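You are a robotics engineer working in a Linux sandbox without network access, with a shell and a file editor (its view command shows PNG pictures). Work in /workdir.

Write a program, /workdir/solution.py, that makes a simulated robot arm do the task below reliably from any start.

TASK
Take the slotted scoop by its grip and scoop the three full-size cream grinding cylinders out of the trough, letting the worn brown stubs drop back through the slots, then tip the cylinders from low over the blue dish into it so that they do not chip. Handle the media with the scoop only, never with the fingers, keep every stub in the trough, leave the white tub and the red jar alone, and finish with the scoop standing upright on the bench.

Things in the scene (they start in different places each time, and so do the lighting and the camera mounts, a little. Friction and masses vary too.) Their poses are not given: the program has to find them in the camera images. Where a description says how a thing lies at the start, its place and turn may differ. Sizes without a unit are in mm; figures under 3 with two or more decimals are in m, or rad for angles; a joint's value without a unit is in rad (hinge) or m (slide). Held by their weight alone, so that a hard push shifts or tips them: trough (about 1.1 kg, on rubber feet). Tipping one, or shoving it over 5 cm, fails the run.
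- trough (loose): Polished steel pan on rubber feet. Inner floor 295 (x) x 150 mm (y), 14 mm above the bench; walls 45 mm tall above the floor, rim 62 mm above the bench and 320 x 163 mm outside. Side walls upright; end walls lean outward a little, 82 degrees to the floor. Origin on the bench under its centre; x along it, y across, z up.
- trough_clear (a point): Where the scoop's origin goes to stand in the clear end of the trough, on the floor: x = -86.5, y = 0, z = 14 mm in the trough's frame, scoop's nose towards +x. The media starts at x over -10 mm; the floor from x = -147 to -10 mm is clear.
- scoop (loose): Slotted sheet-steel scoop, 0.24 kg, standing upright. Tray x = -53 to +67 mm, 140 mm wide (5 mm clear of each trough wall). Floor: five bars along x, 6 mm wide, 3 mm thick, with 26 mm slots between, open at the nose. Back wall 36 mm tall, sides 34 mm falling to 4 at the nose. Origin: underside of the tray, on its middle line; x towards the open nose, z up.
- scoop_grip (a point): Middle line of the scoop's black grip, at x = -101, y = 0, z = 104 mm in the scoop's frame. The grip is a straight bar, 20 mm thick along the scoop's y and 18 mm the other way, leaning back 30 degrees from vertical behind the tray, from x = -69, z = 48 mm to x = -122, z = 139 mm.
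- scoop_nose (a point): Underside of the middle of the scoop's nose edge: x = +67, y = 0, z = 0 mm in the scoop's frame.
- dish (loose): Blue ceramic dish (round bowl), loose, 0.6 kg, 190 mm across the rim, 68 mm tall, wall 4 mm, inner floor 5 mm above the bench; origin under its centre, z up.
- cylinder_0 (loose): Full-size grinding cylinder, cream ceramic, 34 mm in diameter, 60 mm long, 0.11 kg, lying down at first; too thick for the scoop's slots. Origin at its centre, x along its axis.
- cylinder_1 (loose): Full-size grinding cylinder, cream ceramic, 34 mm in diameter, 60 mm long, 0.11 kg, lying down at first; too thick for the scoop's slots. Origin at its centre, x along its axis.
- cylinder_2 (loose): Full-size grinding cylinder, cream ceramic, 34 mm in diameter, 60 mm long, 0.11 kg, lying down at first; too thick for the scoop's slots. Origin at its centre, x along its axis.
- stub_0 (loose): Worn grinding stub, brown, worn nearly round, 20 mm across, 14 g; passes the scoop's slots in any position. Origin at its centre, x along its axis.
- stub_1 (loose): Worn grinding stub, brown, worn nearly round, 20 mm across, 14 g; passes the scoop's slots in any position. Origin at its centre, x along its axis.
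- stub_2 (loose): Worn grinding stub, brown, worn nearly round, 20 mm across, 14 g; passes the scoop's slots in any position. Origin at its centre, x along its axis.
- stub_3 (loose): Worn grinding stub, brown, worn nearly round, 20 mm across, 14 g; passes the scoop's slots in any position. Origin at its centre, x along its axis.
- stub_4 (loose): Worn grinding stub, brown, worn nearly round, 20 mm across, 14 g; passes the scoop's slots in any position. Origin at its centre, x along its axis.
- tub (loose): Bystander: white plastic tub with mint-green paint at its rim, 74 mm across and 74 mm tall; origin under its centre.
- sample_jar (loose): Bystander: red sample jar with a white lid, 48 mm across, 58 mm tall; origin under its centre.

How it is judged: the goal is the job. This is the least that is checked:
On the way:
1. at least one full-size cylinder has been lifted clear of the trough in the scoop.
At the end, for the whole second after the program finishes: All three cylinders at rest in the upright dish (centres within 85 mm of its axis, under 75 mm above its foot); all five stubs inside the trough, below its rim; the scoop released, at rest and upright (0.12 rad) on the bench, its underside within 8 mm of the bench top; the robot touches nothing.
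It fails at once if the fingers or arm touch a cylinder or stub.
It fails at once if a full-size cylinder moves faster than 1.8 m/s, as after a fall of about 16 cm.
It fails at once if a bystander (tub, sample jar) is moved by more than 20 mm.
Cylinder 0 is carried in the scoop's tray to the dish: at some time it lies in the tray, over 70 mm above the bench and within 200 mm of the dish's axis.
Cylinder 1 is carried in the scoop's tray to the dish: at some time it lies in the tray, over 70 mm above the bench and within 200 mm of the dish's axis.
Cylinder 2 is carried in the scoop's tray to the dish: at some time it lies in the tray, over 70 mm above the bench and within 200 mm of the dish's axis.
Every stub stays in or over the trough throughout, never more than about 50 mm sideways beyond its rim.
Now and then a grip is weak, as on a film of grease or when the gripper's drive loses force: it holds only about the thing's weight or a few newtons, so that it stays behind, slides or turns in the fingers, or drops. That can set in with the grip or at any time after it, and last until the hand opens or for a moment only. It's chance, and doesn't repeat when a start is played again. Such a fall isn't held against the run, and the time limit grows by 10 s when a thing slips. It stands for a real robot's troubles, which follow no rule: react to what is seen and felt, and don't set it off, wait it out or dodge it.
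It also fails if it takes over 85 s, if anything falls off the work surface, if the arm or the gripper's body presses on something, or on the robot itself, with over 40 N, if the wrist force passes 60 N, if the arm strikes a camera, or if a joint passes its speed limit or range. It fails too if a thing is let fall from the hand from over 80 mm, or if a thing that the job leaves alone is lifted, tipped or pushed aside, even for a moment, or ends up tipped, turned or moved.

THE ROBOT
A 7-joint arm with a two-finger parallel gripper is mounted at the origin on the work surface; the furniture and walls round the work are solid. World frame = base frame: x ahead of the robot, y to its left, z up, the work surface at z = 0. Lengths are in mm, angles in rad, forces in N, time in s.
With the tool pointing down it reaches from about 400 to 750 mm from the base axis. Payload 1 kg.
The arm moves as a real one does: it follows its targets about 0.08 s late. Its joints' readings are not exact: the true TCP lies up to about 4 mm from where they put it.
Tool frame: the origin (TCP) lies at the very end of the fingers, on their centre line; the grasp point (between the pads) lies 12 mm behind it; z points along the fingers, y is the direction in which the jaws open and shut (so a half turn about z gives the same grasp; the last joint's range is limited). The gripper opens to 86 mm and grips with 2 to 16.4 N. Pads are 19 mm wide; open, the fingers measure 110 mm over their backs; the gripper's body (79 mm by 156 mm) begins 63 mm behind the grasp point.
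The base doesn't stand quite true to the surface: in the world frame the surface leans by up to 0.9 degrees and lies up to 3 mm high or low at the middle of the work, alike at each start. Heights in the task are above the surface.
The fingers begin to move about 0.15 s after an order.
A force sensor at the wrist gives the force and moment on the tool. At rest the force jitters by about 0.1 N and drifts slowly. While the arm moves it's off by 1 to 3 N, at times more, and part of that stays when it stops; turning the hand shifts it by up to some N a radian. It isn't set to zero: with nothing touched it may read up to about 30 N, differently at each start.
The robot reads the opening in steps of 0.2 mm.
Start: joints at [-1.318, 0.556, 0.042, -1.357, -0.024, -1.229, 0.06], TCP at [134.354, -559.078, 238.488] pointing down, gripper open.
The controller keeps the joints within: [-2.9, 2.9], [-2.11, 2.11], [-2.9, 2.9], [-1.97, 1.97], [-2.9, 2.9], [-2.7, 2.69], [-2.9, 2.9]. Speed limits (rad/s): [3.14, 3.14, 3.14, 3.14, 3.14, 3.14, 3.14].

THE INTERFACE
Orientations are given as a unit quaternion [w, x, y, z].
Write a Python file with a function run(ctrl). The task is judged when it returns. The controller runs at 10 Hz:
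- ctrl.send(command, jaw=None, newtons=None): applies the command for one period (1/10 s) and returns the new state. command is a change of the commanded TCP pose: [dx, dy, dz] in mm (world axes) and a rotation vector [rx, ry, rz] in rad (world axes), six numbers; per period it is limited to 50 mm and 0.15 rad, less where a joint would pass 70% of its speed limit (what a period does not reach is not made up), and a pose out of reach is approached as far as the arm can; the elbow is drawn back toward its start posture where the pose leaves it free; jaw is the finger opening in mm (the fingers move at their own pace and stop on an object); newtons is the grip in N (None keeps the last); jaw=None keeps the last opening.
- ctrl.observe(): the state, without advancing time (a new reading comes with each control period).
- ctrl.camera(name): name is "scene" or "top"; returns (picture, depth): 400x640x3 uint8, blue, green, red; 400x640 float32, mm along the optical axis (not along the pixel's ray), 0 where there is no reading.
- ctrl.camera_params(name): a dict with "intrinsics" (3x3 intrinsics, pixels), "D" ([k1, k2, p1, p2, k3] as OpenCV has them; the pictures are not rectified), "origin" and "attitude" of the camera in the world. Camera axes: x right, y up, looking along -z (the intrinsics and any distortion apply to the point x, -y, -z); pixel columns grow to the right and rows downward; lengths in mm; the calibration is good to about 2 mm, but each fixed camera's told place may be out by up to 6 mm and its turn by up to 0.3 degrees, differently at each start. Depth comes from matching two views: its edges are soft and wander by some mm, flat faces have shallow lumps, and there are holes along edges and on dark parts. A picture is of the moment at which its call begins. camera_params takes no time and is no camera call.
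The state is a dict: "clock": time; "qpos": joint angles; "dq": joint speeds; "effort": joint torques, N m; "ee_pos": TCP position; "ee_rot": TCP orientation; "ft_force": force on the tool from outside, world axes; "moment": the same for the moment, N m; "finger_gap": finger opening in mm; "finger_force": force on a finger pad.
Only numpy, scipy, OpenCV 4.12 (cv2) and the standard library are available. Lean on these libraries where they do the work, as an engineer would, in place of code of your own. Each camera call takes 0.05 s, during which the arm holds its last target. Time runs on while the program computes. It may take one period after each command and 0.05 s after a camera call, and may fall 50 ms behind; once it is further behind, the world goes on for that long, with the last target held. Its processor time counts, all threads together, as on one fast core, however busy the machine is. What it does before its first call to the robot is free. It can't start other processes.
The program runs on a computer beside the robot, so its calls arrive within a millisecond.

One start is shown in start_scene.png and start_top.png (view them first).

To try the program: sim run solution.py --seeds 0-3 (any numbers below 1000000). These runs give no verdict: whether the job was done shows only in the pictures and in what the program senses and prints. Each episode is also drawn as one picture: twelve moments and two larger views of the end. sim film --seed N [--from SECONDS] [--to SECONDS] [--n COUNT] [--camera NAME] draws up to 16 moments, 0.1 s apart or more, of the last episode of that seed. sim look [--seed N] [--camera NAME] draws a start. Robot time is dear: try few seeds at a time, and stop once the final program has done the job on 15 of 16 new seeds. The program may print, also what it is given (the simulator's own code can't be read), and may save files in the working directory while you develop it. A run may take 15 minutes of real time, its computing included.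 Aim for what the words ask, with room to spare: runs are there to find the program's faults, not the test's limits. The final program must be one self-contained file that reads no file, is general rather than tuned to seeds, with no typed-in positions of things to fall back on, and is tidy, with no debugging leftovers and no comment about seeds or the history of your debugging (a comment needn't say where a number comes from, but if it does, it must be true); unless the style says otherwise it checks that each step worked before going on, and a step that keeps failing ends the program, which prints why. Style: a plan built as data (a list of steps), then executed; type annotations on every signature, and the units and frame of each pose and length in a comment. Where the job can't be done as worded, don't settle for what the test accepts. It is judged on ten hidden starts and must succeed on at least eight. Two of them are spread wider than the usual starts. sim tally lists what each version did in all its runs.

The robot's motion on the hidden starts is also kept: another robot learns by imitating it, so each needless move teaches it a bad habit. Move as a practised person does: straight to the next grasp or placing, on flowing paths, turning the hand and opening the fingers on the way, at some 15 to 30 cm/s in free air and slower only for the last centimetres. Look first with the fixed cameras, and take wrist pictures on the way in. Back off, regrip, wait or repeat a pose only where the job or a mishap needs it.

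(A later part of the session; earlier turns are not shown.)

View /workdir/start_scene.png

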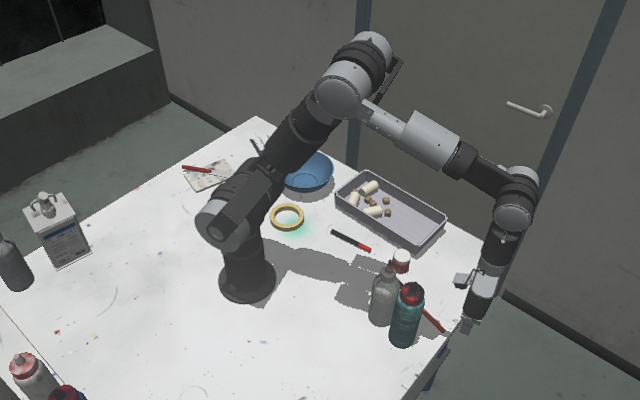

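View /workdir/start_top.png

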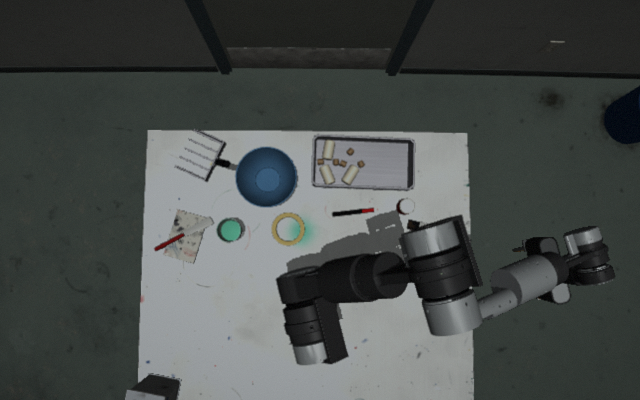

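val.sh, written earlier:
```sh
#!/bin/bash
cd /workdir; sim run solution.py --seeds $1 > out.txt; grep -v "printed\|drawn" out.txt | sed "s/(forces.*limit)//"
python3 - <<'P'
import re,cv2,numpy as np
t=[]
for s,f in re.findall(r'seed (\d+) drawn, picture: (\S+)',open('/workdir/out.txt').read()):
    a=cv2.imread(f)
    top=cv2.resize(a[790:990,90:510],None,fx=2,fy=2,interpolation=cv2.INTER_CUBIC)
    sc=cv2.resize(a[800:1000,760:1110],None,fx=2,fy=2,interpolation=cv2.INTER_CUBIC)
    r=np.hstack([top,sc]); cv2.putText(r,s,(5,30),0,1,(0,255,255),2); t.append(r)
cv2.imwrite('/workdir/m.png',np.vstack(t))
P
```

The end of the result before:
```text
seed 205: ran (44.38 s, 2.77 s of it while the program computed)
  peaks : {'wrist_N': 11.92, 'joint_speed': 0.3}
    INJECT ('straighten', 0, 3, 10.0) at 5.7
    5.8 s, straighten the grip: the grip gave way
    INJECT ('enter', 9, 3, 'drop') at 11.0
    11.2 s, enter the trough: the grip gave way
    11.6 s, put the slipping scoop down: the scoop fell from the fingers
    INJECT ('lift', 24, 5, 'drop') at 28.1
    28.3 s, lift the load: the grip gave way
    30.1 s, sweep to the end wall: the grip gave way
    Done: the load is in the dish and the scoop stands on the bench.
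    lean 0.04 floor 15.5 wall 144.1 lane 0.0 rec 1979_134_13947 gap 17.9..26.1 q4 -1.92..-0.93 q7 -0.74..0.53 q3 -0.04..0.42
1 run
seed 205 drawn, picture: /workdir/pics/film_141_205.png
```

```bash
cd /workdir && md5sum solution.py && cat val.sh && wc -l solution.py && cat solution.py | head -420
```

```bash
cd /workdir && sed -n '420,1000p' solution.py
```

View /workdir/pics/film_141_205.png

```text
5195b3e3eeb76826df4969d92d8db577  solution.py
#!/bin/bash
cd /workdir; sim run solution.py --seeds $1 > out.txt; grep -v "printed\|drawn" out.txt | sed "s/(forces.*limit)//"
python3 - <<'P'
import re,cv2,numpy as np
t=[]
for s,f in re.findall(r'seed (\d+) drawn, picture: (\S+)',open('/workdir/out.txt').read()):
    a=cv2.imread(f)
    top=cv2.resize(a[790:990,90:510],None,fx=2,fy=2,interpolation=cv2.INTER_CUBIC)
    sc=cv2.resize(a[800:1000,760:1110],None,fx=2,fy=2,interpolation=cv2.INTER_CUBIC)
    r=np.hstack([top,sc]); cv2.putText(r,s,(5,30),0,1,(0,255,255),2); t.append(r)
cv2.imwrite('/workdir/m.png',np.vstack(t))
P
1230 solution.py
"""Scoop the full-size grinding cylinders out of the trough and tip them into the dish.

The jaws close on the front and back of the scoop's grip, with the fingers along it, so that
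the overhanging load bears against the pads' faces and does not hang on their friction.

Units: mm, rad, s, N, N m. A Pose is a 4 x 4 rigid transform with its translation in mm.
Frames:
  bench   the robot's world frame levelled on the bench top (z = 0); used unless one is named
  trough  on the bench under its centre, x towards the media
  scoop   on the underside of the tray, x towards the nose; a positive pitch is nose down
  nose    the scoop frame moved to the middle of the nose edge
  dish    on the bench under its centre, x along the scoop's heading while it tips
  tool    at the TCP, z along the fingers, y along the jaws' travel
"""
from __future__ import annotations

import itertools
from collections import Counter, deque
from dataclasses import dataclass, replace
from operator import itemgetter
from typing import Any, Callable, Sequence

import cv2
import numpy as np
from numpy.linalg import inv, norm
from scipy import ndimage, optimize
from scipy.spatial import cKDTree
from scipy.spatial.transform import Rotation, Slerp

Array = np.ndarray
Pose = np.ndarray


class Failed(Exception):
    """A step did not work; the plan is taken up again from what is still to do."""


class Slipped(Failed):
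    """The grip is weak or has slid, but the scoop is still between the fingers."""


class Lost(Failed):
    """The scoop's pose is in doubt until the cameras have found it again."""


# ---------------------------------------------------------------------------- geometry

def rigid(rot: Rotation, pos: Any) -> Pose:
    """Pose, or stack of poses, from a rotation and a position (mm)."""
    matrix = rot.as_matrix()
    T = np.zeros(matrix.shape[:-2] + (4, 4))
    T[..., :3, :3], T[..., :3, 3], T[..., 3, 3] = matrix, pos, 1
    return T


def pose(pos: Any = (0, 0, 0), yaw: float = 0.0, pitch: float = 0.0, roll: float = 0.0) -> Pose:
    """Pose from a position (mm) and turns (rad) about z, then y, then x."""
    return rigid(Rotation.from_euler("ZYX", [yaw, pitch, roll]), pos)


def raised(T: Pose, dz: float) -> Pose:
    """T moved up by dz (mm)."""
    return pose((0, 0, dz)) @ T


def apply(T: Pose, points: Any) -> Array:
    """Points (mm) given in T's frame, expressed in its parent frame."""
    return np.asarray(points, float) @ T[:3, :3].T + T[:3, 3]


def heading(T: Pose) -> float:
    """Yaw (rad) of T, taken from its y axis so that it holds at any pitch."""
    return float(np.arctan2(-T[0, 1], T[1, 1]))


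def bearing(T: Pose) -> float:
    """Direction (rad) in which T lies from its parent's z axis."""
    return float(np.arctan2(T[1, 3], T[0, 3]))


def twist(a: Pose, b: Pose) -> Array:
    """Shift (mm) and rotation vector (rad) from a to b, in their parent's axes."""
    return np.r_[b[:3, 3] - a[:3, 3], Rotation.from_matrix(b[:3, :3] @ a[:3, :3].T).as_rotvec()]


def grid(*axes: Sequence[float]) -> Array:
    """Every combination of the values along the axes, one to a row."""
    return np.array(list(itertools.product(*axes)), float)


def shifts(*axes: Sequence[float]) -> Array:
    """A stack of unturned poses, one for every combination of the x, y and z values (mm)."""
    positions = grid(*axes)
    return rigid(Rotation.identity(len(positions)), positions)


@dataclass(frozen=True)
class Box:
    """Axis-aligned volume (mm) in the frame named where it is defined."""
    x: tuple[float, float]
    y: tuple[float, float]
    z: tuple[float, float]

    def holds(self, points: Array) -> Array:
        low, high = np.transpose([self.x, self.y, self.z])
        return np.all((points > low) & (points < high), axis=-1)


@dataclass(frozen=True)
class Part:
    """A flat face or a line of a thing, as the cameras see it."""
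    corners: Array  # mm, the thing's own frame
    radius: float   # mm by which its outline is grown
    weight: float   # positive if darker than its surroundings, negative if brighter


# ---------------------------------------------------------------------------- the things

# Scoop frame, mm; GRIP_DOWN is the unit vector down the grip.
NOSE = pose((67, 0, 0))
GRIP_TOP, GRIP_FOOT = np.array([-122.0, 0, 139]), np.array([-69.0, 0, 48])
GRIP_MIDDLE = (GRIP_TOP + GRIP_FOOT) / 2
GRIP_DOWN = np.array([0.5, 0, -np.sqrt(0.75)])
UNDERSIDE = np.vstack([np.linspace((67, 0, 0), (-53, 0, 0), 25),
                       np.linspace((-77, 0, 43), (-130, 0, 134), 10)])
FOOTPRINT = np.vstack([grid(np.linspace(-53, 67, 9), np.linspace(-70, 70, 11), [0]),
                       grid(np.linspace(-110, -65, 4), [0], [0])])
TRAY_CORNERS = grid((-53, 67), (-70, 70), [0])
SCOOP_BULK = Box((-150, 85), (-88, 88), (-20, 200))
TRAY_CYLINDERS = Box((-38, 67), (-54, 54), (20, 48))
TRAY_LOAD = Box((-42, 70), (-58, 58), (-8, 60))
TRAY_STUBS = Box((-55, 70), (-70, 70), (-8, 55))
SCOOP_PARTS = [
    Part(np.array([GRIP_TOP + 3 * GRIP_DOWN, GRIP_FOOT]), 9.5, 3.0),
    Part(np.array([(-51.5, y, z) for y, z in ((-70, 1), (70, 1), (70, 35), (-70, 35))]), 1.5, 1.0),
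    *[Part(np.array([(x, y, z) for x, z in ((-53, 1), (-53, 33), (66, 3), (66, 1))]), 1.5, 1.0)
      for y in (-68.5, 68.5)],
    *[Part(np.array([(-50, y, 1.5), (67, y, 1.5)]), 3.0, 1.0) for y in (-32, 0, 32)],
]

# Trough frame, mm.
FLOOR_Z, MEDIA_TOP_Z, RIM_Z, END_X = 14.0, 48.0, 62.0, 147.5
ENTRY_X = -18.0  # where the nose goes down, short of the media
TROUGH_INSIDE = Box((-150, 150), (-75, 75), (0, RIM_Z))
TROUGH_CYLINDERS = Box((-137, 137), (-60, 60), (36, 85))
RIM_PARTS = [
    *[Part(np.array([(-140, y, 60), (140, y, 60)]), 2.6, -1.0) for y in (-78.3, 78.3)],
    *[Part(np.array([(x, -64, 60), (x, 64, 60)]), 2.6, -1.0) for x in (-157, 157)],
]

# Dish frame, mm.
DISH_RIM_Z, DISH_RIM_RADIUS = 67.0, 92.0
DISH_INSIDE = Box((-52, 52), (-52, 52), (15, 70))

CYLINDER_PIXELS = 35  # fewest depth pixels taken for a cylinder


# ---------------------------------------------------------------------------- cameras

class Camera:
    """A fixed camera and its latest picture, rectified. pose: z forward, y down."""

    def __init__(self, ctrl: Any, name: str) -> None:
        params = ctrl.camera_params(name)
        self.ctrl, self.name = ctrl, name
        self.K = np.asarray(params["intrinsics"], float)
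        self.maps = cv2.initUndistortRectifyMap(self.K, np.asarray(params["D"], float), None,
                                                self.K, (640, 400), cv2.CV_32FC1)
        told = rigid(Rotation.from_quat(params["attitude"], scalar_first=True), params["origin"])
        self.pose = told @ np.diag([1.0, -1.0, -1.0, 1.0])
        self.look()

    def look(self) -> None:
        picture, depth = self.ctrl.camera(self.name)
        self.bgr = cv2.remap(picture, *self.maps, cv2.INTER_CUBIC)
        self.depth = cv2.remap(np.where(depth > 0, depth, np.float32("nan")), *self.maps,
                               cv2.INTER_NEAREST, borderValue=np.nan)
        grey = cv2.cvtColor(self.bgr, cv2.COLOR_BGR2GRAY).astype(np.float32)
        self.grey = cv2.GaussianBlur(grey, (0, 0), 0.6)

    def project(self, points: Array) -> Array:
        """Pixels (column, row) of points (mm)."""
        seen = (points - self.pose[:3, 3]) @ (self.pose[:3, :3] @ self.K.T)
        return seen[..., :2] / seen[..., 2:]

    def rays(self, pixels: Any) -> Array:
        """Directions of pixels, scaled to unit depth."""
        M = self.pose[:3, :3] @ inv(self.K)
        return np.asarray(pixels, float) @ M[:, :2].T + M[:, 2]

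    def at_height(self, pixels: Any, z: Any) -> Array:
        """Points (mm) where the pixels' rays are z (mm) above the bench."""
        rays = self.rays(pixels)
        return self.pose[:3, 3] + rays * (z - self.pose[2, 3]) / rays[..., 2:]

    def cloud(self, window: tuple[slice, slice] = np.s_[0:400, 0:640]) -> Array:
        """Measured point (mm) of each pixel in the window, NaN where there is none."""
        rows, columns = np.mgrid[window]
        rays = self.rays(np.stack([columns, rows], -1))
        return self.pose[:3, 3] + rays * self.depth[window][..., None]

    def around(self, T: Pose, box: Box) -> tuple[tuple[slice, slice], Array]:
        """The picture window that covers a box in T's frame, and its points (mm) in that frame."""
        corners = self.project(apply(T, grid(box.x, box.y, box.z)))
        left, top = np.clip(corners.min(0), 0, (638, 398)).astype(int)
        right, bottom = np.clip(corners.max(0), 0, (638, 398)).astype(int) + 2
        window = np.s_[top:bottom, left:right]
        return window, apply(inv(T), self.cloud(window))

    def points_in(self, T: Pose, box: Box) -> Array:
        """Measured points (mm, T's frame) inside a box in T's frame."""
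        _, points = self.around(T, box)
        return points[box.holds(points)]

    def brown(self, window: tuple[slice, slice]) -> Array:
        """Mask of the stubs' colour, balanced on the window's darker half, which is steel."""
        b, g, r = np.log(cv2.GaussianBlur(self.bgr[window].astype(np.float32), (0, 0), 0.6) + 3).T
        warmth, grey = (2 * r - g - b).T, self.grey[window]
        return warmth - np.median(warmth[grey <= np.median(grey)]) > 0.37

    def contrast(self, poses: Array, parts: Sequence[Part], reach: float) -> Array:
        """For each pose, how well (-1 to 1) the picture steps in brightness over the parts'
        outlines, sampled reach (pixels) to either side of them."""
        score, total = np.zeros(len(poses)), np.zeros(len(poses))
        for part in parts:
            corners = part.corners @ poses[:, :3, :3].transpose(0, 2, 1) + poses[:, None, :3, 3]
            pixels = self.project(corners)
            edges = np.roll(pixels, -1, axis=1) - pixels
            lengths = norm(edges, axis=2) + 1e-6
            normals = edges[..., ::-1] * (1, -1) / lengths[..., None]
            normals[np.sum(pixels * normals * lengths[..., None], axis=(1, 2)) < -1e-3] *= -1
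            scale = self.K[0, 0] / ((corners - self.pose[:3, 3]) @ self.pose[:3, 2])
            count = int(np.ptp(part.corners, axis=0).max() / 8)
            along = (np.arange(count)[:, None] + 0.5) / count
            outline = (pixels + normals * part.radius * scale[..., None])[:, :, None] \
                + along * edges[:, :, None]
            outer, inner = (
                cv2.remap(self.grey, (outline + side * normals[:, :, None]).astype(np.float32)
                          .reshape(len(poses), -1, 2), None, cv2.INTER_LINEAR)
                for side in (reach, -reach))
            steps = np.tanh(4 * (outer - inner) / (outer + inner + 20)).reshape(*lengths.shape, -1)
            score += part.weight * np.sum(steps.mean(2) * lengths, axis=1)
            total += abs(part.weight) * lengths.sum(1)
        return score / total


# ---------------------------------------------------------------------------- finding things

WORK_MIDDLE = 450.0  # mm ahead of the base: where the bench's height is referred to
PLANAR_STEPS = grid(*[np.linspace(-1, 1, 5)] * 3)


def bench_plane(cam: Camera) -> Array:
    """Slopes along x and y, and height (mm) at WORK_MIDDLE, of the bench in the world frame."""
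    points = cam.cloud(np.s_[0:400:4, 0:640:4]).reshape(-1, 3) - (WORK_MIDDLE, 0, 0)
    points = points[(np.abs(points[:, 2]) < 20) & (norm(points, axis=1) < 800)]
    for _ in range(5):
        terms = np.c_[points[:, :2], np.ones(len(points))]
        plane = np.linalg.lstsq(terms, points[:, 2], rcond=None)[0]
        miss = points[:, 2] - terms @ plane
        points = points[np.abs(miss) < max(2 * miss.std(), 4)]
    return plane


def bench_pose(plane: Array) -> Pose:
    """The bench frame in the world frame, for a result of bench_plane."""
    return pose((WORK_MIDDLE, 0, plane[2]), pitch=-plane[0], roll=plane[1]) @ pose((-WORK_MIDDLE, 0, 0))


def fit_upright(cam: Camera, T: Pose, parts: Sequence[Part], shift: float,
                turn: float) -> tuple[Pose, float]:
    """Best pose, and its contrast, within about shift (mm) and turn (rad) of T on its plane."""
    for shrink in 0.55 ** np.arange(6):
        steps = PLANAR_STEPS * (shift, shift, turn) * shrink
        poses = rigid(Rotation.from_euler("z", heading(T) + steps[:, 2:]), T[:3, 3] + steps * (1, 1, 0))
        scores = cam.contrast(poses, parts, max(0.8, shift * shrink / 6))
        T = poses[scores.argmax()]
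    return T, float(scores.max())


def fit_trough(cam: Camera, trough: Pose) -> tuple[Pose, float]:
    """Fit the bright rim, and the dark inner walls that face the camera, near a guessed pose."""
    eye = apply(inv(trough), cam.pose[:3, 3])  # mm, trough frame
    parts = list(RIM_PARTS)
    for s in (-1, 1):
        if s * eye[1] < -100:
            side = [(x, s * 75, z) for x, z in ((-135, 14), (135, 14), (135, 58), (-135, 58))]
            parts.append(Part(np.array(side), 0.0, 0.5))
        if s * eye[0] < 100:
            end = [(s * x, y, z) for x, y, z in ((147.5, -62, 14), (147.5, 62, 14),
                                                 (153.8, 62, 58), (153.8, -62, 58))]
            parts.append(Part(np.array(end), 0.0, 0.5))
    guesses = trough @ shifts(*[np.linspace(-15, 15, 11)] * 2, [0])
    return fit_upright(cam, guesses[cam.contrast(guesses, parts, 1.0).argmax()], parts, 5, 0.04)


def find_trough(cam: Camera, cloud: Array) -> Pose:
    """The trough: a low plateau of its size in the depth, its +x end the one with the stubs."""
    cell = 6.0  # mm
    xs, ys = np.arange(0, 780, cell), np.arange(-720, 720, cell)
    plan = np.stack([*np.meshgrid(xs, ys), np.full((len(ys), len(xs)), 45.0)], -1)
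    z = cv2.remap(cloud[..., 2].astype(np.float32), cam.project(plan).astype(np.float32), None,
                  cv2.INTER_NEAREST)
    plateau = np.where(z < 75, np.clip((z - 7) / 7, -1, 1), -0.3).astype(np.float32)
    matches = []
    for degrees in range(0, 180, 3):
        template = np.zeros((71, 71), np.float32)
        for margin, value in ((40, -1), (0, 1)):
            size = (np.array([316, 160]) + margin) / cell - 1
            corners = cv2.boxPoints(((35, 35), size, degrees))
            cv2.fillConvexPoly(template, (corners * 16).astype(np.int32), value, shift=4)
        _, match, _, (i, j) = cv2.minMaxLoc(cv2.matchTemplate(plateau, template, cv2.TM_CCORR))
        matches.append((match, xs[i + 35], ys[j + 35], np.radians(degrees)))
    fits = [fit_trough(cam, pose((x, y, 0), yaw)) for _, x, y, yaw in sorted(matches)[-2:]]
    trough, score = max(fits, key=itemgetter(1))
    window, points = cam.around(trough, TROUGH_INSIDE)
    stubs = points[cam.brown(window) & TROUGH_INSIDE.holds(points)]
    if score < 0.1 or len(stubs) < 15:
        raise Failed("the trough with its media is not in sight")
    return trough if np.median(stubs[:, 0]) > 0 else trough @ pose(yaw=np.pi)


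def blue_mask(bgr: Array) -> Array:
    hsv = cv2.cvtColor(cv2.GaussianBlur(bgr, (0, 0), 0.7), cv2.COLOR_BGR2HSV)
    return cv2.inRange(hsv, (95, 70, 15), (120, 255, 255))


def find_dish(cam: Camera) -> Array:
    """Foot (mm) of the dish: the blue outline that best fits its rim."""
    def off_rim(centre: Array, outline: Array) -> Array:
        return norm(outline - centre, axis=1) - DISH_RIM_RADIUS

    dish, support = None, 60  # pixels on the rim
    for contour in cv2.findContours(blue_mask(cam.bgr), cv2.RETR_EXTERNAL, cv2.CHAIN_APPROX_NONE)[0]:
        if len(contour) > support:
            outline = cam.at_height(contour[:, 0], DISH_RIM_Z)[:, :2]
            fit = optimize.least_squares(off_rim, outline.mean(0), loss="cauchy", f_scale=3,
                                         args=(outline,))
            on_rim = np.sum(np.abs(fit.fun) < 5)
            if on_rim > support:
                dish, support = np.r_[fit.x, 0], on_rim
    if dish is None:
        raise Failed("the dish is not in sight")
    return dish


def grip_likeness(cam: Camera, cloud: Array) -> Array:
    """For each pixel, how far (0 to 1) it looks like the scoop's grip: a narrow thing, darker than
    its surroundings, that neither lies flat on the bench nor borders on the arm."""
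    z = cloud[..., 2]
    surroundings = cv2.morphologyEx(cam.grey, cv2.MORPH_CLOSE, np.ones((13, 13)))
    arm = cv2.dilate(np.uint8(z > 220), np.ones((17, 17))) > 0
    return cv2.blur((1 - cam.grey / (surroundings + 1)) * ~((z < 35) | arm), (5, 5))


def fit_standing_scoop(cam: Camera, cloud: Array) -> tuple[Pose, float]:
    """Best pose, and its contrast, for the scoop standing on the bench: round each grip-like
    spot, every heading is tried at which the bench shows through the tray."""
    likeness = grip_likeness(cam, cloud)
    bare = cv2.blur(np.float32(np.abs(cloud[..., 2]) < 15), (31, 31))
    turns = rigid(Rotation.from_euler("z", np.arange(0, 2 * np.pi, 0.07)[:, None]), (0, 0, 0))
    peaks = (likeness == cv2.dilate(likeness, np.ones((21, 21)))) & (likeness > 0.25) & (bare > 0.15)
    candidates, merits = [], []
    for row, column in np.argwhere(peaks):
        for along in (-36, -12, 12):  # mm down the grip from its middle to the spot
            spot = GRIP_MIDDLE + along * GRIP_DOWN  # mm, scoop frame
            guesses = pose(cam.at_height((column, row), spot[2])) @ turns @ pose(-spot)
            under = cam.project((guesses @ pose((15, 0, 0)))[:, :3, 3])[:, ::-1].T
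            guesses = guesses[ndimage.map_coordinates(bare, under, order=0) > 0.6]
            if len(guesses):
                scores = cam.contrast(guesses, SCOOP_PARTS, 1.5)
                candidates.append(guesses[scores.argmax()])
                merits.append(scores.max() + 0.3 * likeness[row, column])
    fits = [fit_upright(cam, candidates[i], SCOOP_PARTS, 9, 0.1) for i in np.argsort(merits)[-9:]]
    return max(fits, key=itemgetter(1), default=(np.eye(4), 0.0))


def fit_leaning_scoop(cams: Sequence[Camera], cloud: Array, last: Pose) -> tuple[Pose, float]:
    """Best pose at any tilt, and its contrast, near where the scoop last was: poses are drawn
    with the grip on a grip-like pixel of the first camera, and the best of them refined."""
    rng = np.random.default_rng(0)

    def poses_of(rows: Array) -> Array:
        """Rows of the grip's middle (mm) and yaw, pitch and roll (rad), as scoop poses."""
        return rigid(Rotation.from_euler("ZYX", rows[:, 3:]), rows[:, :3]) @ pose(-GRIP_MIDDLE)

    def scores_of(rows: Array, reach: float) -> Array:
        poses = poses_of(rows)
        lowest = (poses[:, 2, :3] @ TRAY_CORNERS.T).min(1) + poses[:, 2, 3]  # mm
        rests = (lowest > -8) & (lowest < DISH_RIM_Z + 8)
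        return rests * np.mean([cam.contrast(poses, SCOOP_PARTS, reach) for cam in cams], axis=0)

    pixels = np.argwhere(grip_likeness(cams[0], cloud) > 0.33)[:, ::-1]
    pixels = pixels[norm(cams[0].at_height(pixels, 110) - apply(last, GRIP_MIDDLE), axis=1) < 220]
    if not len(pixels):
        return last, 0.0
    count = 9000
    middles = cams[0].at_height(rng.choice(pixels, count), rng.uniform(45, 180, (count, 1)))
    rows = np.c_[middles, rng.normal((heading(last), 0, 0), (0.25, 0.5, 0.15), (count, 3))]
    rows = rows[np.argsort(scores_of(rows, 1.8))[-10:]]
    spread = np.array([5, 5, 6, 0.07, 0.08, 0.07])  # mm and rad
    for shrink in 0.75 ** np.arange(9):
        tries = rows[:, None] + rng.normal(size=(len(rows), 70, 6)) * spread * shrink
        tries[:, 0] = rows
        scores = scores_of(tries.reshape(-1, 6), max(0.8, 1.6 * shrink)).reshape(len(rows), -1)
        rows = tries[np.arange(len(rows)), scores.argmax(1)]
    return poses_of(rows)[scores.max(1).argmax()], float(scores.max())


def fit_fallen_scoop(top: Camera, side: Camera, last: Pose, trough: Pose,
                     dish: Array) -> tuple[Pose, float]:
    """Best pose, and its contrast, after a mishap: upright on the bench or in the trough, or
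    leaning on something."""
    cloud = top.cloud()
    upright, score = fit_standing_scoop(top, cloud)
    lane = trough @ shifts(np.arange(-90, 90, 3), (-4, 0, 4), [FLOOR_Z])
    sunk = lane[top.contrast(lane, SCOOP_PARTS, 1.2).argmax()]
    sunk, sunk_score = fit_upright(top, sunk, SCOOP_PARTS, 2, 0.01)
    off_bench = (TROUGH_INSIDE.holds(apply(inv(trough) @ upright, (0, 0, FLOOR_Z)))
                 or norm(upright[:3, 3] - dish) < DISH_RIM_RADIUS)
```

```text
                 or norm(upright[:3, 3] - dish) < DISH_RIM_RADIUS)
    if off_bench or sunk_score > score:
        upright, score = sunk, sunk_score
    in_both = (score + fit_upright(side, upright, SCOOP_PARTS, 5, 0.02)[1]) / 2
    leaning, leaning_score = fit_leaning_scoop((top, side), cloud, last)
    differs = leaning[2, 2] < np.cos(0.12) or norm(twist(upright, leaning)[:3]) > 20
    return (leaning, leaning_score) if differs and leaning_score > in_both + 0.04 else (upright, score)


def is_level(scoop: Pose) -> bool:
    """Whether the scoop is near enough upright to be gripped along its grip."""
    return bool(scoop[2, 2] > np.cos(0.3))


def stands_on_bench(scoop: Pose) -> bool:
    return bool(scoop[2, 3] < 2 and scoop[2, 2] > 0.999)


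def carries_stub(cams: Sequence[Camera], scoop: Pose) -> bool:
    """Whether brown shows at the height of the raised tray, not just on the floor below it."""
    pixels = 0
    for cam in cams:
        window, points = cam.around(scoop, TRAY_STUBS)
        pixels += np.sum(cam.brown(window) & TRAY_STUBS.holds(points))
    return pixels >= 5


class BenchMap:
    """Where on the bench the scoop can stand, from the first look."""

    def __init__(self, cloud: Array, scoop: Pose, dish: Array) -> None:
        z = cloud[..., 2]
        things = cloud[(z > 25) & (z < 200)]
        self.things = cKDTree(things[~SCOOP_BULK.holds(apply(inv(scoop), things)), :2])
        bare = (np.abs(z) < 12) & (norm(cloud - dish, axis=2) > DISH_RIM_RADIUS)
        self.bench = cKDTree(cloud[bare, :2])

    def shows_stray(self, cam: Camera, scoop: Pose) -> bool:
        """Whether the latest picture has a cylinder-sized thing on the bench that the first had not."""
        cloud = cam.cloud()
        low = (cloud[..., 2] > 22) & (cloud[..., 2] < 42)
        points = cloud[low]
        low[low] = ((self.things.query(points[:, :2])[0] > 25) & (self.bench.query(points[:, :2])[0] < 4)
                    & ~SCOOP_BULK.holds(apply(inv(scoop), points)))
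        return ndimage.binary_erosion(low, np.ones((3, 3))).sum() > CYLINDER_PIXELS

    def is_free(self, scoop: Pose) -> bool:
        feet = apply(scoop, grid((-45, 45), (-45, 45), [0]))[:, :2]
        room = self.things.query(apply(scoop, FOOTPRINT)[:, :2])[0].min()  # mm
        return room > 16 and self.bench.query(feet)[0].max() < 12


# ---------------------------------------------------------------------------- the arm

SHOULDER = np.array([0.0, 0, 282])     # mm, bench frame
WRIST = np.array([0.0, 0, -309])       # mm, tool frame
SENSOR = np.array([0.0, 0, -150])      # mm, tool frame: about where the moments are taken
NEAR_REACH, FAR_REACH = 464.0, 790.0   # mm from shoulder to wrist, inside the elbow's range
SMOOTHING = np.array([1, 2, 3, 2, 1]) / 9
JAW_OPEN, JAW_EASED = 58.0, 32.0       # mm
GRIP_FORCE = 16.4                      # N


def tool() -> Pose:
    """The TCP in the tool frame."""
    return np.eye(4)


def crossing() -> Pose:
    """Where the fingers' line crosses the grip's, in the tool frame."""
    return pose((0, 0, -28))


def overreach(tcps: Array) -> Array:
    """By how much (mm) a TCP pose, or each of a stack, lies outside the elbow's range."""
    span = norm(tcps[..., :3, :3] @ WRIST + tcps[..., :3, 3] - SHOULDER, axis=-1)  # mm
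    return np.abs(span - np.clip(span, NEAR_REACH, FAR_REACH))


def reachable(tcp: Pose) -> bool:
    return bool(overreach(tcp) == 0)


def into_reach(tcp: Pose) -> Pose:
    """The TCP pose, moved to or from the base as far as the elbow needs."""
    wrist = apply(tcp, WRIST) - SHOULDER
    limits = np.sqrt(np.maximum(np.square([NEAR_REACH - 2, FAR_REACH + 8]) - wrist[2] ** 2, 0))
    radius = norm(wrist[:2])
    return pose([*(wrist[:2] * (np.clip(radius, *limits) / radius - 1)), 0]) @ tcp


@dataclass(frozen=True)
class Leg:
    """A straight piece of a path."""
    to: Pose                # bench frame, unless one is named
    speed: float            # mm/s
    turn_rate: float = 0.9  # rad/s


class Arm:
    """Follows paths with their corners rounded, and watches the grip and the wrist force."""

    def __init__(self, ctrl: Any, bench: Pose) -> None:
        self.ctrl, self.bench = ctrl, bench
        self.state = ctrl.observe()
        self.target = self.tcp
        self.goals = deque([self.target] * len(SMOOTHING), len(SMOOTHING))
        self.trim = np.zeros(6)  # mm and rad: works off the steady following error
        self.usual_force = self.wrench[0]
        self.jaw = JAW_OPEN
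        self.holding = False  # the scoop is between the fingers
        self.sure = False     # and its grip has been firm ever since the jaws closed

    @property
    def tcp(self) -> Pose:
        rot = Rotation.from_quat(self.state["ee_rot"], scalar_first=True)
        return inv(self.bench) @ rigid(rot, self.state["ee_pos"])

    @property
    def wrench(self) -> Array:
        """Force (N) and moment (N m) on the tool, one to a row; the sensor's zero is arbitrary."""
        return np.array([self.state["ft_force"], self.state["moment"]])

    def grip_is_firm(self) -> bool:
        return 15 < self.state["finger_gap"] < 24 and self.state["finger_force"] > 0.75 * GRIP_FORCE

    def jaws_are_empty(self) -> bool:
        return self.state["finger_gap"] < 12

    def jaws_are_clear(self) -> bool:
        return self.state["finger_gap"] > self.jaw - 10

    def send(self, goal: Pose) -> Array:
        """One control period towards a TCP goal; returns the shift (mm) that was commanded."""
        self.goals.append(goal)
        goals = np.array(self.goals)
        target = rigid(Rotation.from_matrix(goals[:, :3, :3]).mean(SMOOTHING),
                       SMOOTHING @ goals[:, :3, 3])
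        step = twist(self.target, target)
        command = (step + self.trim).reshape(2, 3) @ self.bench[:3, :3].T
        self.state = self.ctrl.send(command.ravel(), self.jaw, GRIP_FORCE)
        self.target = target
        gain = 0.18 if norm(step[:3]) < 9 else 0.08
        self.trim = gain * (twist(self.tcp, target) - 0.66 * step)  # the arm lags by 0.66 steps
        return step[:3]

    def watch(self, step: Array) -> None:
        """Raise if the wrist force or the grip shows trouble after a step (mm)."""
        surprise = self.wrench[0] - self.usual_force  # N
        self.usual_force = self.usual_force + 0.15 * np.clip(surprise, -3, 3)
        feeling = norm(step) < 4  # a slow move expects contact
        if norm(surprise) > (26 if feeling else 14) and surprise @ step < -1:
            self.sure = False
            self.recoil(surprise)
            raise Lost("the hand or the scoop struck something")
        if self.holding and self.jaws_are_empty():
            self.holding, trouble = False, Lost("the scoop fell from the fingers")
        elif self.sure and not self.grip_is_firm():
            trouble = Slipped("the grip gave way")
        else:
            return
        self.sure = False
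        if norm(step) < 12:  # a fast move is left to run out: a jerk would throw the load
            self.halt()
        raise trouble

    def halt(self) -> None:
        self.goals.extend([self.tcp] * len(SMOOTHING))
        self.trim[:] = 0

    def recoil(self, force: Array) -> None:
        """Give way to a force (N) by a few mm."""
        self.halt()
        goal = pose(5 * force / norm(force)) @ self.tcp
        for _ in SMOOTHING:
            self.send(goal)

    def move(self, frame: Callable[[], Pose], legs: Sequence[Leg],
             until: Callable[[], bool] | None = None, settle: bool = False) -> bool:
        """Lead a frame (a function giving its pose in the tool frame) along the legs; True if
        `until` stopped it. Unless told to settle it returns still moving, and the next move
        flows on from it."""
        if not legs:
            return False
        poses = np.array([self.goals[-1] @ frame()] + [leg.to for leg in legs])
        times = [0.0]
        for start, leg in zip(poses, legs):
            shift, turn = norm(twist(start, leg.to).reshape(2, 3), axis=1)
            times.append(times[-1] + max(shift / leg.speed, turn / leg.turn_rate, 0.01))
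        moments = np.linspace(0, times[-1], max(1, round(times[-1] * 10)) + 1)[1:]
        if settle:
            moments = np.r_[moments, [times[-1]] * (len(SMOOTHING) - 1)]
        path = rigid(Slerp(times, Rotation.from_matrix(poses[:, :3, :3]))(moments),
                     np.transpose([np.interp(moments, times, axis) for axis in poses[:, :3, 3].T]))
        for T in path:
            self.watch(self.send(into_reach(T @ inv(frame()))))
            if until is not None and until():
                self.halt()
                return True
        return False

    def wait(self, periods: int, until: Callable[[], bool] | None = None) -> bool:
        """Keep the goal; True if `until` ended the wait."""
        for _ in range(periods):
            self.watch(self.send(self.goals[-1]))
            if until is not None and until():
                return True
        return False

    def swing(self, tcp: Pose, speed: float) -> list[Leg]:
        """Legs on an arc round the base to a TCP pose, turning the hand on the way."""
        ends = np.array([self.goals[-1], tcp])
        x, y, z = ends[:, :3, 3].T
        share = np.linspace(0, 1, 7)[1:]
        radius, angle, z = (np.interp(share, (0, 1), v) for v in (np.hypot(x, y), np.arctan2(y, x), z))
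        turns = Slerp((0, 1), Rotation.from_matrix(ends[:, :3, :3]))(share)
        arc = np.c_[radius * np.cos(angle), radius * np.sin(angle), z]  # mm
        return [Leg(T, speed) for T in rigid(turns, arc)]


def grip_pose(lean: float) -> Pose:
    """The TCP in the scoop frame: fingers 66 mm down the grip, jaws on its front and back,
    and the wrist leant to the scoop's right by lean (rad) about the jaws' line of travel."""
    right = np.array([0.0, -1, 0])
    axes = Rotation.from_matrix(np.c_[right, np.cross(GRIP_DOWN, right), GRIP_DOWN])
    return rigid(axes, GRIP_TOP + 38 * GRIP_DOWN) @ pose(pitch=-lean) @ inv(crossing())


def pinch_pose(scoop: Pose) -> Pose:
    """The TCP from above, with the jaws on the sides of the grip of a scoop at any tilt."""
    x, y, z = apply(scoop, GRIP_TOP + 35 * GRIP_DOWN)
    for roll in (0, 0.1, -0.1, 0.2, -0.2, 0.3, -0.3):
        tcp = pose((x, y, max(z - 10, MEDIA_TOP_Z + 5)), heading(scoop), np.pi, roll)
        if reachable(tcp):
            return tcp
    raise Failed("the fallen scoop is out of reach")


def least_lean(scoop: Pose, limit: float) -> float:
    """The smallest lean (rad), if possible not over limit (rad), at which the arm reaches the
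    grip of a scoop at this pose."""
    leans = np.arange(-1, 1, 0.02)
    for lean in leans[np.lexsort((np.abs(leans), leans > limit))]:
        if reachable(scoop @ grip_pose(lean)):
            return float(lean)
    raise Failed("the scoop's grip is out of reach")


# ---------------------------------------------------------------------------- the job

CARRY_Z = 98.0       # mm: height of the empty scoop's nose over the bench, clear of all on it
LOADED_Z = 124.0     # mm: the same with a load, the heel then hanging lower than the nose
LOOK_Z = 240.0       # mm: height of the TCP while it keeps out of the cameras' way
LOADED_PITCH = -0.3  # rad: nose up, so that the load stays in
MAX_LEAN = 0.28      # rad: leant further, a loaded scoop may turn in the fingers
MAX_SLIDE = 35.0     # mm by which the scoop can hang low in a grip that still holds it
SNUG_GAP = 18.3      # mm: jaw gap up to which the grip lies flat on the pads
DROOP = 0.06         # rad the loaded scoop sags for each mm by which it pries the jaws apart

# The nose's way into the dish, in the dish frame.
TIPPING = [Leg(pose((-25, 0, LOADED_Z - 4), pitch=LOADED_PITCH), 220, 0.5),
           Leg(pose((-8, 0, 84), pitch=0.0), 110, 0.6),
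           Leg(pose((-2, 0, 64), pitch=0.3), 60, 0.4),
           Leg(pose((-12, 0, 56), pitch=0.85), 60, 0.6)]


class Job:
    """What is known of the scene, and the steps that act on it."""

    def __init__(self, ctrl: Any) -> None:
        self.cams = self.top, self.side = Camera(ctrl, "top"), Camera(ctrl, "scene")
        planes = [bench_plane(cam) for cam in self.cams]
        for cam, plane in zip(self.cams, planes):
            cam.pose = inv(bench_pose(plane)) @ cam.pose
        self.arm = Arm(ctrl, bench_pose(np.mean(planes, axis=0) * (1, 1, 0)))
        self.map: BenchMap | None = None
        self.trough = np.eye(4)   # bench frame
        self.scoop = np.eye(4)    # bench frame: where it was last seen or left
        self.home = np.eye(4)     # bench frame: where the scoop last stood on the bench
        self.dish = np.zeros(3)   # mm, bench frame
        self.lean = 0.0           # rad, see grip_pose
        self.grip = grip_pose(0)  # the TCP in the scoop frame
        self.entry_x = ENTRY_X    # mm, trough frame
        self.lane_y = 0.0         # mm, trough frame: the line the nose is led along
        self.floor_z = FLOOR_Z    # mm, trough frame: the floor as the nose felt it
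        self.wall_x = END_X       # mm, trough frame: the end wall as the nose felt it
        self.slipped = self.lost = False
        self.in_trough = self.loaded = self.sifted = self.parked = False
        self.cylinders_left = True

    # ---- where things are

    def nose(self) -> Pose:
        """The nose frame in the tool frame, allowing for the sag under a load."""
        pried = np.clip(self.arm.state["finger_gap"] - SNUG_GAP, 0, 3.5) if self.loaded else 0  # mm
        hinge = pose(GRIP_TOP + 54 * GRIP_DOWN)  # scoop frame: between the pads
        return inv(self.grip) @ hinge @ pose(pitch=DROOP * pried) @ inv(hinge) @ NOSE

    @property
    def held_scoop(self) -> Pose:
        return self.arm.tcp @ self.nose() @ inv(NOSE)

    @property
    def nose_in_trough(self) -> Array:
        """Position (mm) of the held scoop's nose in the trough frame."""
        return (inv(self.trough) @ self.arm.tcp @ self.nose())[:3, 3]

    def in_lane(self, x: float, z: float, pitch: float, roll: float = 0.0) -> Pose:
        """Nose pose at x and z (mm, trough frame), heading along the trough."""
        return self.trough @ pose((x, self.lane_y, z), pitch=pitch, roll=roll)

    def pitch_needed(self, x: float, z: float, least: float) -> float:
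        """Least nose-down pitch (rad), with the nose at x and z (mm, trough frame), at which the
        scoop clears the trough's near end and the arm reaches."""
        for pitch in np.arange(least, 1.0, 0.02):
            under = apply(pose((x, 0, z), pitch=pitch) @ inv(NOSE), UNDERSIDE)
            fouls = np.any((under[:, 0] < -END_X + 3) & (under[:, 2] < RIM_Z + 8))
            if not fouls and reachable(self.in_lane(x, z, pitch) @ inv(self.nose())):
                break
        return float(pitch)

    def lean_limit(self) -> float:
        """The greatest lean (rad) at which a load can be lifted out of the trough."""
        lifted = self.trough @ pose((END_X, 0, 110), pitch=-0.47) @ inv(NOSE)
        for lean in np.arange(MAX_LEAN, -MAX_LEAN, -0.02):
            if reachable(lifted @ grip_pose(lean)):
                break
        return float(lean) + 0.001

    def standing_place(self, near: Pose, grip: Pose) -> Pose | None:
        """The free scoop pose on the bench closest to `near` at which the hand reaches a grip
        (the TCP in the scoop frame)."""
        offsets = grid(*[np.linspace(-45, 45, 7)] * 2, np.linspace(-0.2, 0.9, 12))  # mm, mm, rad
        places = rigid(Rotation.from_euler("z", heading(near) + offsets[:, 2:]),
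                       (near[:3, 3] + offsets) * (1, 1, 0))
        for place in places[np.argsort(norm(offsets * (1, 1, 70), axis=1))]:
            if reachable(place @ grip) and self.map.is_free(place):
                return place
        return None

    def parking_place(self) -> Pose:
        """The scoop's own place on the bench, or the nearest to it that the hand reaches."""
        if reachable(self.home @ self.grip):
            return self.home
        place = self.standing_place(self.home, self.grip)
        if place is None:
            raise Failed("there is no free place within reach for the scoop")
        return place

    def fits_trough(self, scoop: Pose) -> bool:
        """Whether a scoop at this pose is in line with the trough, and in it or over it."""
        nose = inv(self.trough) @ scoop @ NOSE
        return -115 < nose[0, 3] < END_X + 25 and abs(nose[1, 3]) < 25 and abs(heading(nose)) < 0.15

    def tray_is_loaded(self) -> bool:
        """Whether the latest picture from above shows a cylinder in the scoop where it stands."""
        return len(self.top.points_in(self.scoop, TRAY_CYLINDERS)) > CYLINDER_PIXELS

    def look(self) -> None:
        for cam in self.cams:
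            cam.look()

    # ---- movements that several steps share

    def close_jaws(self) -> None:
        arm = self.arm
        for _ in range(3):
            arm.jaw = 0.0
            if arm.wait(6, arm.grip_is_firm):
                arm.holding = arm.sure = True
                arm.wait(1)
                return
            if arm.jaws_are_empty():
                break
            self.open_jaws(JAW_EASED)
        raise Lost("the jaws did not close firmly on the grip")

    def open_jaws(self, gap: float) -> None:
        """Let go, opening to gap (mm)."""
        arm = self.arm
        arm.holding, arm.sure, arm.jaw = False, False, gap
        arm.wait(1)
        arm.wait(8, arm.jaws_are_clear)

    def regrip(self, lean: float) -> None:
        """Ease the jaws on the standing scoop, and close them again at a lean (rad)."""
        self.open_jaws(JAW_EASED)
        self.lean, self.grip = lean, grip_pose(lean)
        self.arm.move(crossing, [Leg(self.scoop @ self.grip @ crossing(), 50, 0.7)], settle=True)
        self.close_jaws()

    def set_down(self, place: Pose) -> None:
        """Take the held scoop to a place (its pose), and lower it until the tray bears there."""
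        nose = place @ NOSE
        slack = 0.0 if self.arm.sure else MAX_SLIDE  # mm
        offset = twist(nose, self.held_scoop @ NOSE)[:3]  # mm
        down = [Leg(raised(nose, 16 + slack), 150), Leg(raised(nose, 8 + slack), 28)]
        if norm(offset[:2]) > 40:
            across = Leg(raised(nose, CARRY_Z + slack - 5), 250, 1.0)
            legs = [*self.rise(CARRY_Z + slack, 0.0), across, *down]
        elif offset[2] > 20 + slack:
            legs = down
        else:
            legs = [Leg(raised(nose, max(offset[2], 0)), 100, 0.7)]
        self.arm.move(self.nose, legs)
        self.stand(place)

    def stand(self, place: Pose) -> None:
        """Lower the held scoop the last bit by feel; if it lands early, it has slid in the grip."""
        arm, rest = self.arm, self.arm.wrench[0, 2]

        def height() -> float:
            return self.held_scoop[2, 3] - place[2, 3]  # mm

        def bears() -> bool:
            push = arm.wrench[0, 2] - rest  # N
            if arm.sure:
                return push > 2.5
            return push > (2.5 if height() < 5 else 6) or height() < 0  # it may hang askew

        if not arm.move(self.nose, [Leg(raised(place @ NOSE, -10), 28)], bears, settle=True):
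            raise Lost("the scoop did not meet the bench")
        slid = height() / -GRIP_DOWN[2] if height() > 5 else 0.0  # mm along the grip
        self.scoop = place @ pose((slid * GRIP_DOWN[0], 0, 0))
        self.lost |= height() > MAX_SLIDE
        if stands_on_bench(place):
            self.home = self.scoop

    def withdrawn(self) -> Pose:
        """The TCP pose with the open fingers drawn off the grip."""
        return self.arm.goals[-1] @ pose((0, 0, -105))

    def rise(self, z: float, pitch: float) -> list[Leg]:
        """Legs that lift the nose straight up to z (mm) and bring the tray to a pitch (rad)."""
        nose = self.arm.goals[-1] @ self.nose()
        x, y, now = nose[:3, 3]
        if now > z - 15:
            return []
        return [Leg(raised(nose, 12), 90), Leg(pose((x, y, z), heading(nose), pitch), 190, 0.6)]

    # ---- the steps

    def survey(self) -> None:
        """Find everything from above; the two cameras' errors are averaged on the trough."""
        trough = find_trough(self.top, self.top.cloud())
        second, score = fit_trough(self.side, trough)
        half = (second[:3, 3] - trough[:3, 3]) / 2 if score > 0.2 else np.zeros(3)  # mm
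        self.top.pose, self.side.pose = pose(half) @ self.top.pose, pose(-half) @ self.side.pose
        self.trough = pose(half) @ trough
        self.dish = find_dish(self.top)
        cloud = self.top.cloud()
        self.scoop, score = fit_standing_scoop(self.top, cloud)
        if score < 0.22:
            raise Failed("no upright scoop is in sight")
        self.home = self.scoop
        self.map = BenchMap(cloud, self.home, self.dish)

    def put_down(self) -> None:
        """After a slip, stand the scoop on the nearest support and grip it afresh. On the way to
        the dish, or back from it, carrying on is as short a way to a support."""
        x, _, z = self.nose_in_trough  # mm, trough frame
        over_trough = self.fits_trough(self.held_scoop)
        if not over_trough and (self.loaded or not self.cylinders_left):
            self.slipped = self.lost = False
            return
        if self.in_trough or self.loaded or (over_trough and x < self.entry_x + 10 and not self.lost):
            self.in_trough = True
            x = min(x, END_X - (6 if z < 30 else 22))
            place = self.in_lane(x, self.floor_z, self.pitch_needed(x, self.floor_z, 0.0)) @ inv(NOSE)
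        else:
            place = self.parking_place()
        self.set_down(place)
        self.slipped = False
        if self.lost:
            self.open_jaws(JAW_OPEN)
        else:
            self.regrip(self.lean)

    def refind(self) -> None:
        """Take the hand out of the cameras' way, and see how the scoop has come to lie."""
        arm = self.arm
        last = self.held_scoop if arm.jaws_are_empty() else self.scoop
        arm.jaw = JAW_OPEN
        clear = self.withdrawn() if arm.tcp[2, 3] < LOOK_Z - 40 else arm.goals[-1]
        arm.move(tool, [Leg(clear, 150), Leg(raised(clear, max(LOOK_Z - clear[2, 3], 0)), 200)])
        for aside in (0.8, -0.6) if bearing(last) < 0.1 else (-0.6, -1.3):  # rad, round the base
            turn = max(bearing(last) + aside, -1.3) - bearing(arm.goals[-1])
            arm.move(tool, arm.swing(pose(yaw=turn) @ arm.goals[-1], 270), settle=True)
            self.look()
            self.scoop, score = fit_fallen_scoop(self.top, self.side, last, self.trough, self.dish)
            if score > 0.25:
                break
        else:
            self.scoop = last
            raise Failed("the scoop is not in sight")
        level, stands = is_level(self.scoop), stands_on_bench(self.scoop)
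        self.in_trough = level and self.fits_trough(self.scoop) and self.scoop[2, 3] < 40
        self.loaded = level and self.tray_is_loaded()
        self.cylinders_left |= self.in_trough
        if stands:
            self.home = self.scoop
        self.parked = stands and not self.loaded and not self.cylinders_left
        self.floor_z, self.lane_y = FLOOR_Z, 0.0
        self.slipped = self.lost = self.sifted = False

    def grasp(self) -> None:
        """Swing to the scoop and come down its grip with the jaws astride it."""
        arm = self.arm
        if is_level(self.scoop):
            self.lean = least_lean(self.scoop, self.lean_limit() if self.cylinders_left else MAX_LEAN)
            self.grip = grip_pose(self.lean)
            tcp = self.scoop @ self.grip
        else:
            # Pinched from above, it turns level between the fingers as it is stood on the bench.
            tcp = pinch_pose(self.scoop)
            self.grip = inv(self.home) @ pinch_pose(self.home)
        arm.jaw = JAW_OPEN
        arm.move(tool, arm.swing(tcp @ pose((0, 0, -110)), 270))
        rest = arm.wrench[0]

        def blocked() -> bool:
            return (arm.wrench[0] - rest) @ tcp[:3, 2] < -9

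        astride = [Leg(tcp @ pose((0, 0, -30)), 150), Leg(tcp @ pose((0, 0, -12)), 90)]
        if arm.move(tool, astride, blocked):
            raise Lost("a finger landed on the scoop")
        if is_level(self.scoop):
            arm.jaw = JAW_EASED  # keeps the rear finger off a rim close behind the scoop
        if arm.move(tool, [Leg(tcp, 90)], blocked, settle=True):
            raise Lost("a finger landed on something beside the scoop")
        self.close_jaws()
        if not (stands_on_bench(self.scoop) or self.in_trough or self.loaded):
            arm.sure = False
            raise Lost("the scoop was taken up askew")

    def grip_is_awkward(self) -> bool:
        """Whether the hand leans too far to carry a load, or to reach the trough with it."""
        on_bench = stands_on_bench(self.scoop) and norm(twist(self.scoop, self.held_scoop)[:3]) < 10
        return self.must_enter() and on_bench and self.lean > self.lean_limit()

    def straighten(self) -> None:
        """Turn the scoop on the bench to where the arm can hold it straight, and shift the grip."""
        limit = min(self.lean_limit(), 0.1)
        place = self.standing_place(self.scoop, grip_pose(limit - 0.02))
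        if place is None:
            return
        self.arm.move(self.nose, [Leg(raised(self.scoop @ NOSE, 10), 70),
                                  Leg(raised(place @ NOSE, 10), 150, 0.7),
                                  Leg(raised(place @ NOSE, 6), 28)])
        self.stand(place)
        self.regrip(least_lean(self.scoop, limit))

    def enter(self) -> None:
        """Carry the scoop over the trough and lower its nose until it touches the floor."""
        arm, x = self.arm, self.entry_x  # x: mm, trough frame
        pitch = max(self.pitch_needed(x, z, 0.16) for z in (FLOOR_Z, RIM_Z, CARRY_Z))
        if norm(self.nose_in_trough[:2] - (x, 0)) > 25:
            arm.move(self.nose, self.rise(CARRY_Z, 0.0) + [Leg(self.in_lane(x, CARRY_Z, pitch), 260)])
        arm.move(self.nose, [Leg(self.in_lane(x, RIM_Z + 2, pitch), 55)])
        rest = arm.wrench
        # The moment shows a touch more cleanly than the force; its lever is from sensor to nose.
        nose = self.in_lane(x, 0, pitch)
        lever = (nose[:3, 3] - apply(nose @ inv(self.nose()), SENSOR)) @ self.trough[:3, :3] / 1000  # m

        def felt() -> Array:
            """Force (N) and moment (N m) since the descent began, in the trough's axes."""
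            return (arm.wrench - rest) @ self.trough[:3, :3]

        def touches() -> bool:
            force, moment = felt()
            return moment[1] < -max(1.1 * lever[0], 0.16) or force[2] > 4.5

        descent = [Leg(self.in_lane(x, RIM_Z - 10, pitch), 45),
                   Leg(self.in_lane(x + 2, FLOOR_Z + 8, pitch), 65),
                   Leg(self.in_lane(x + 2, FLOOR_Z - 12, pitch), 20)]
        if not arm.move(self.nose, descent, touches, settle=True):
            raise Lost("the nose did not meet the trough's floor")
        z = self.nose_in_trough[2]  # mm, trough frame
        if z < FLOOR_Z + 9:
            self.floor_z, self.in_trough = z + 1, True
            return
```

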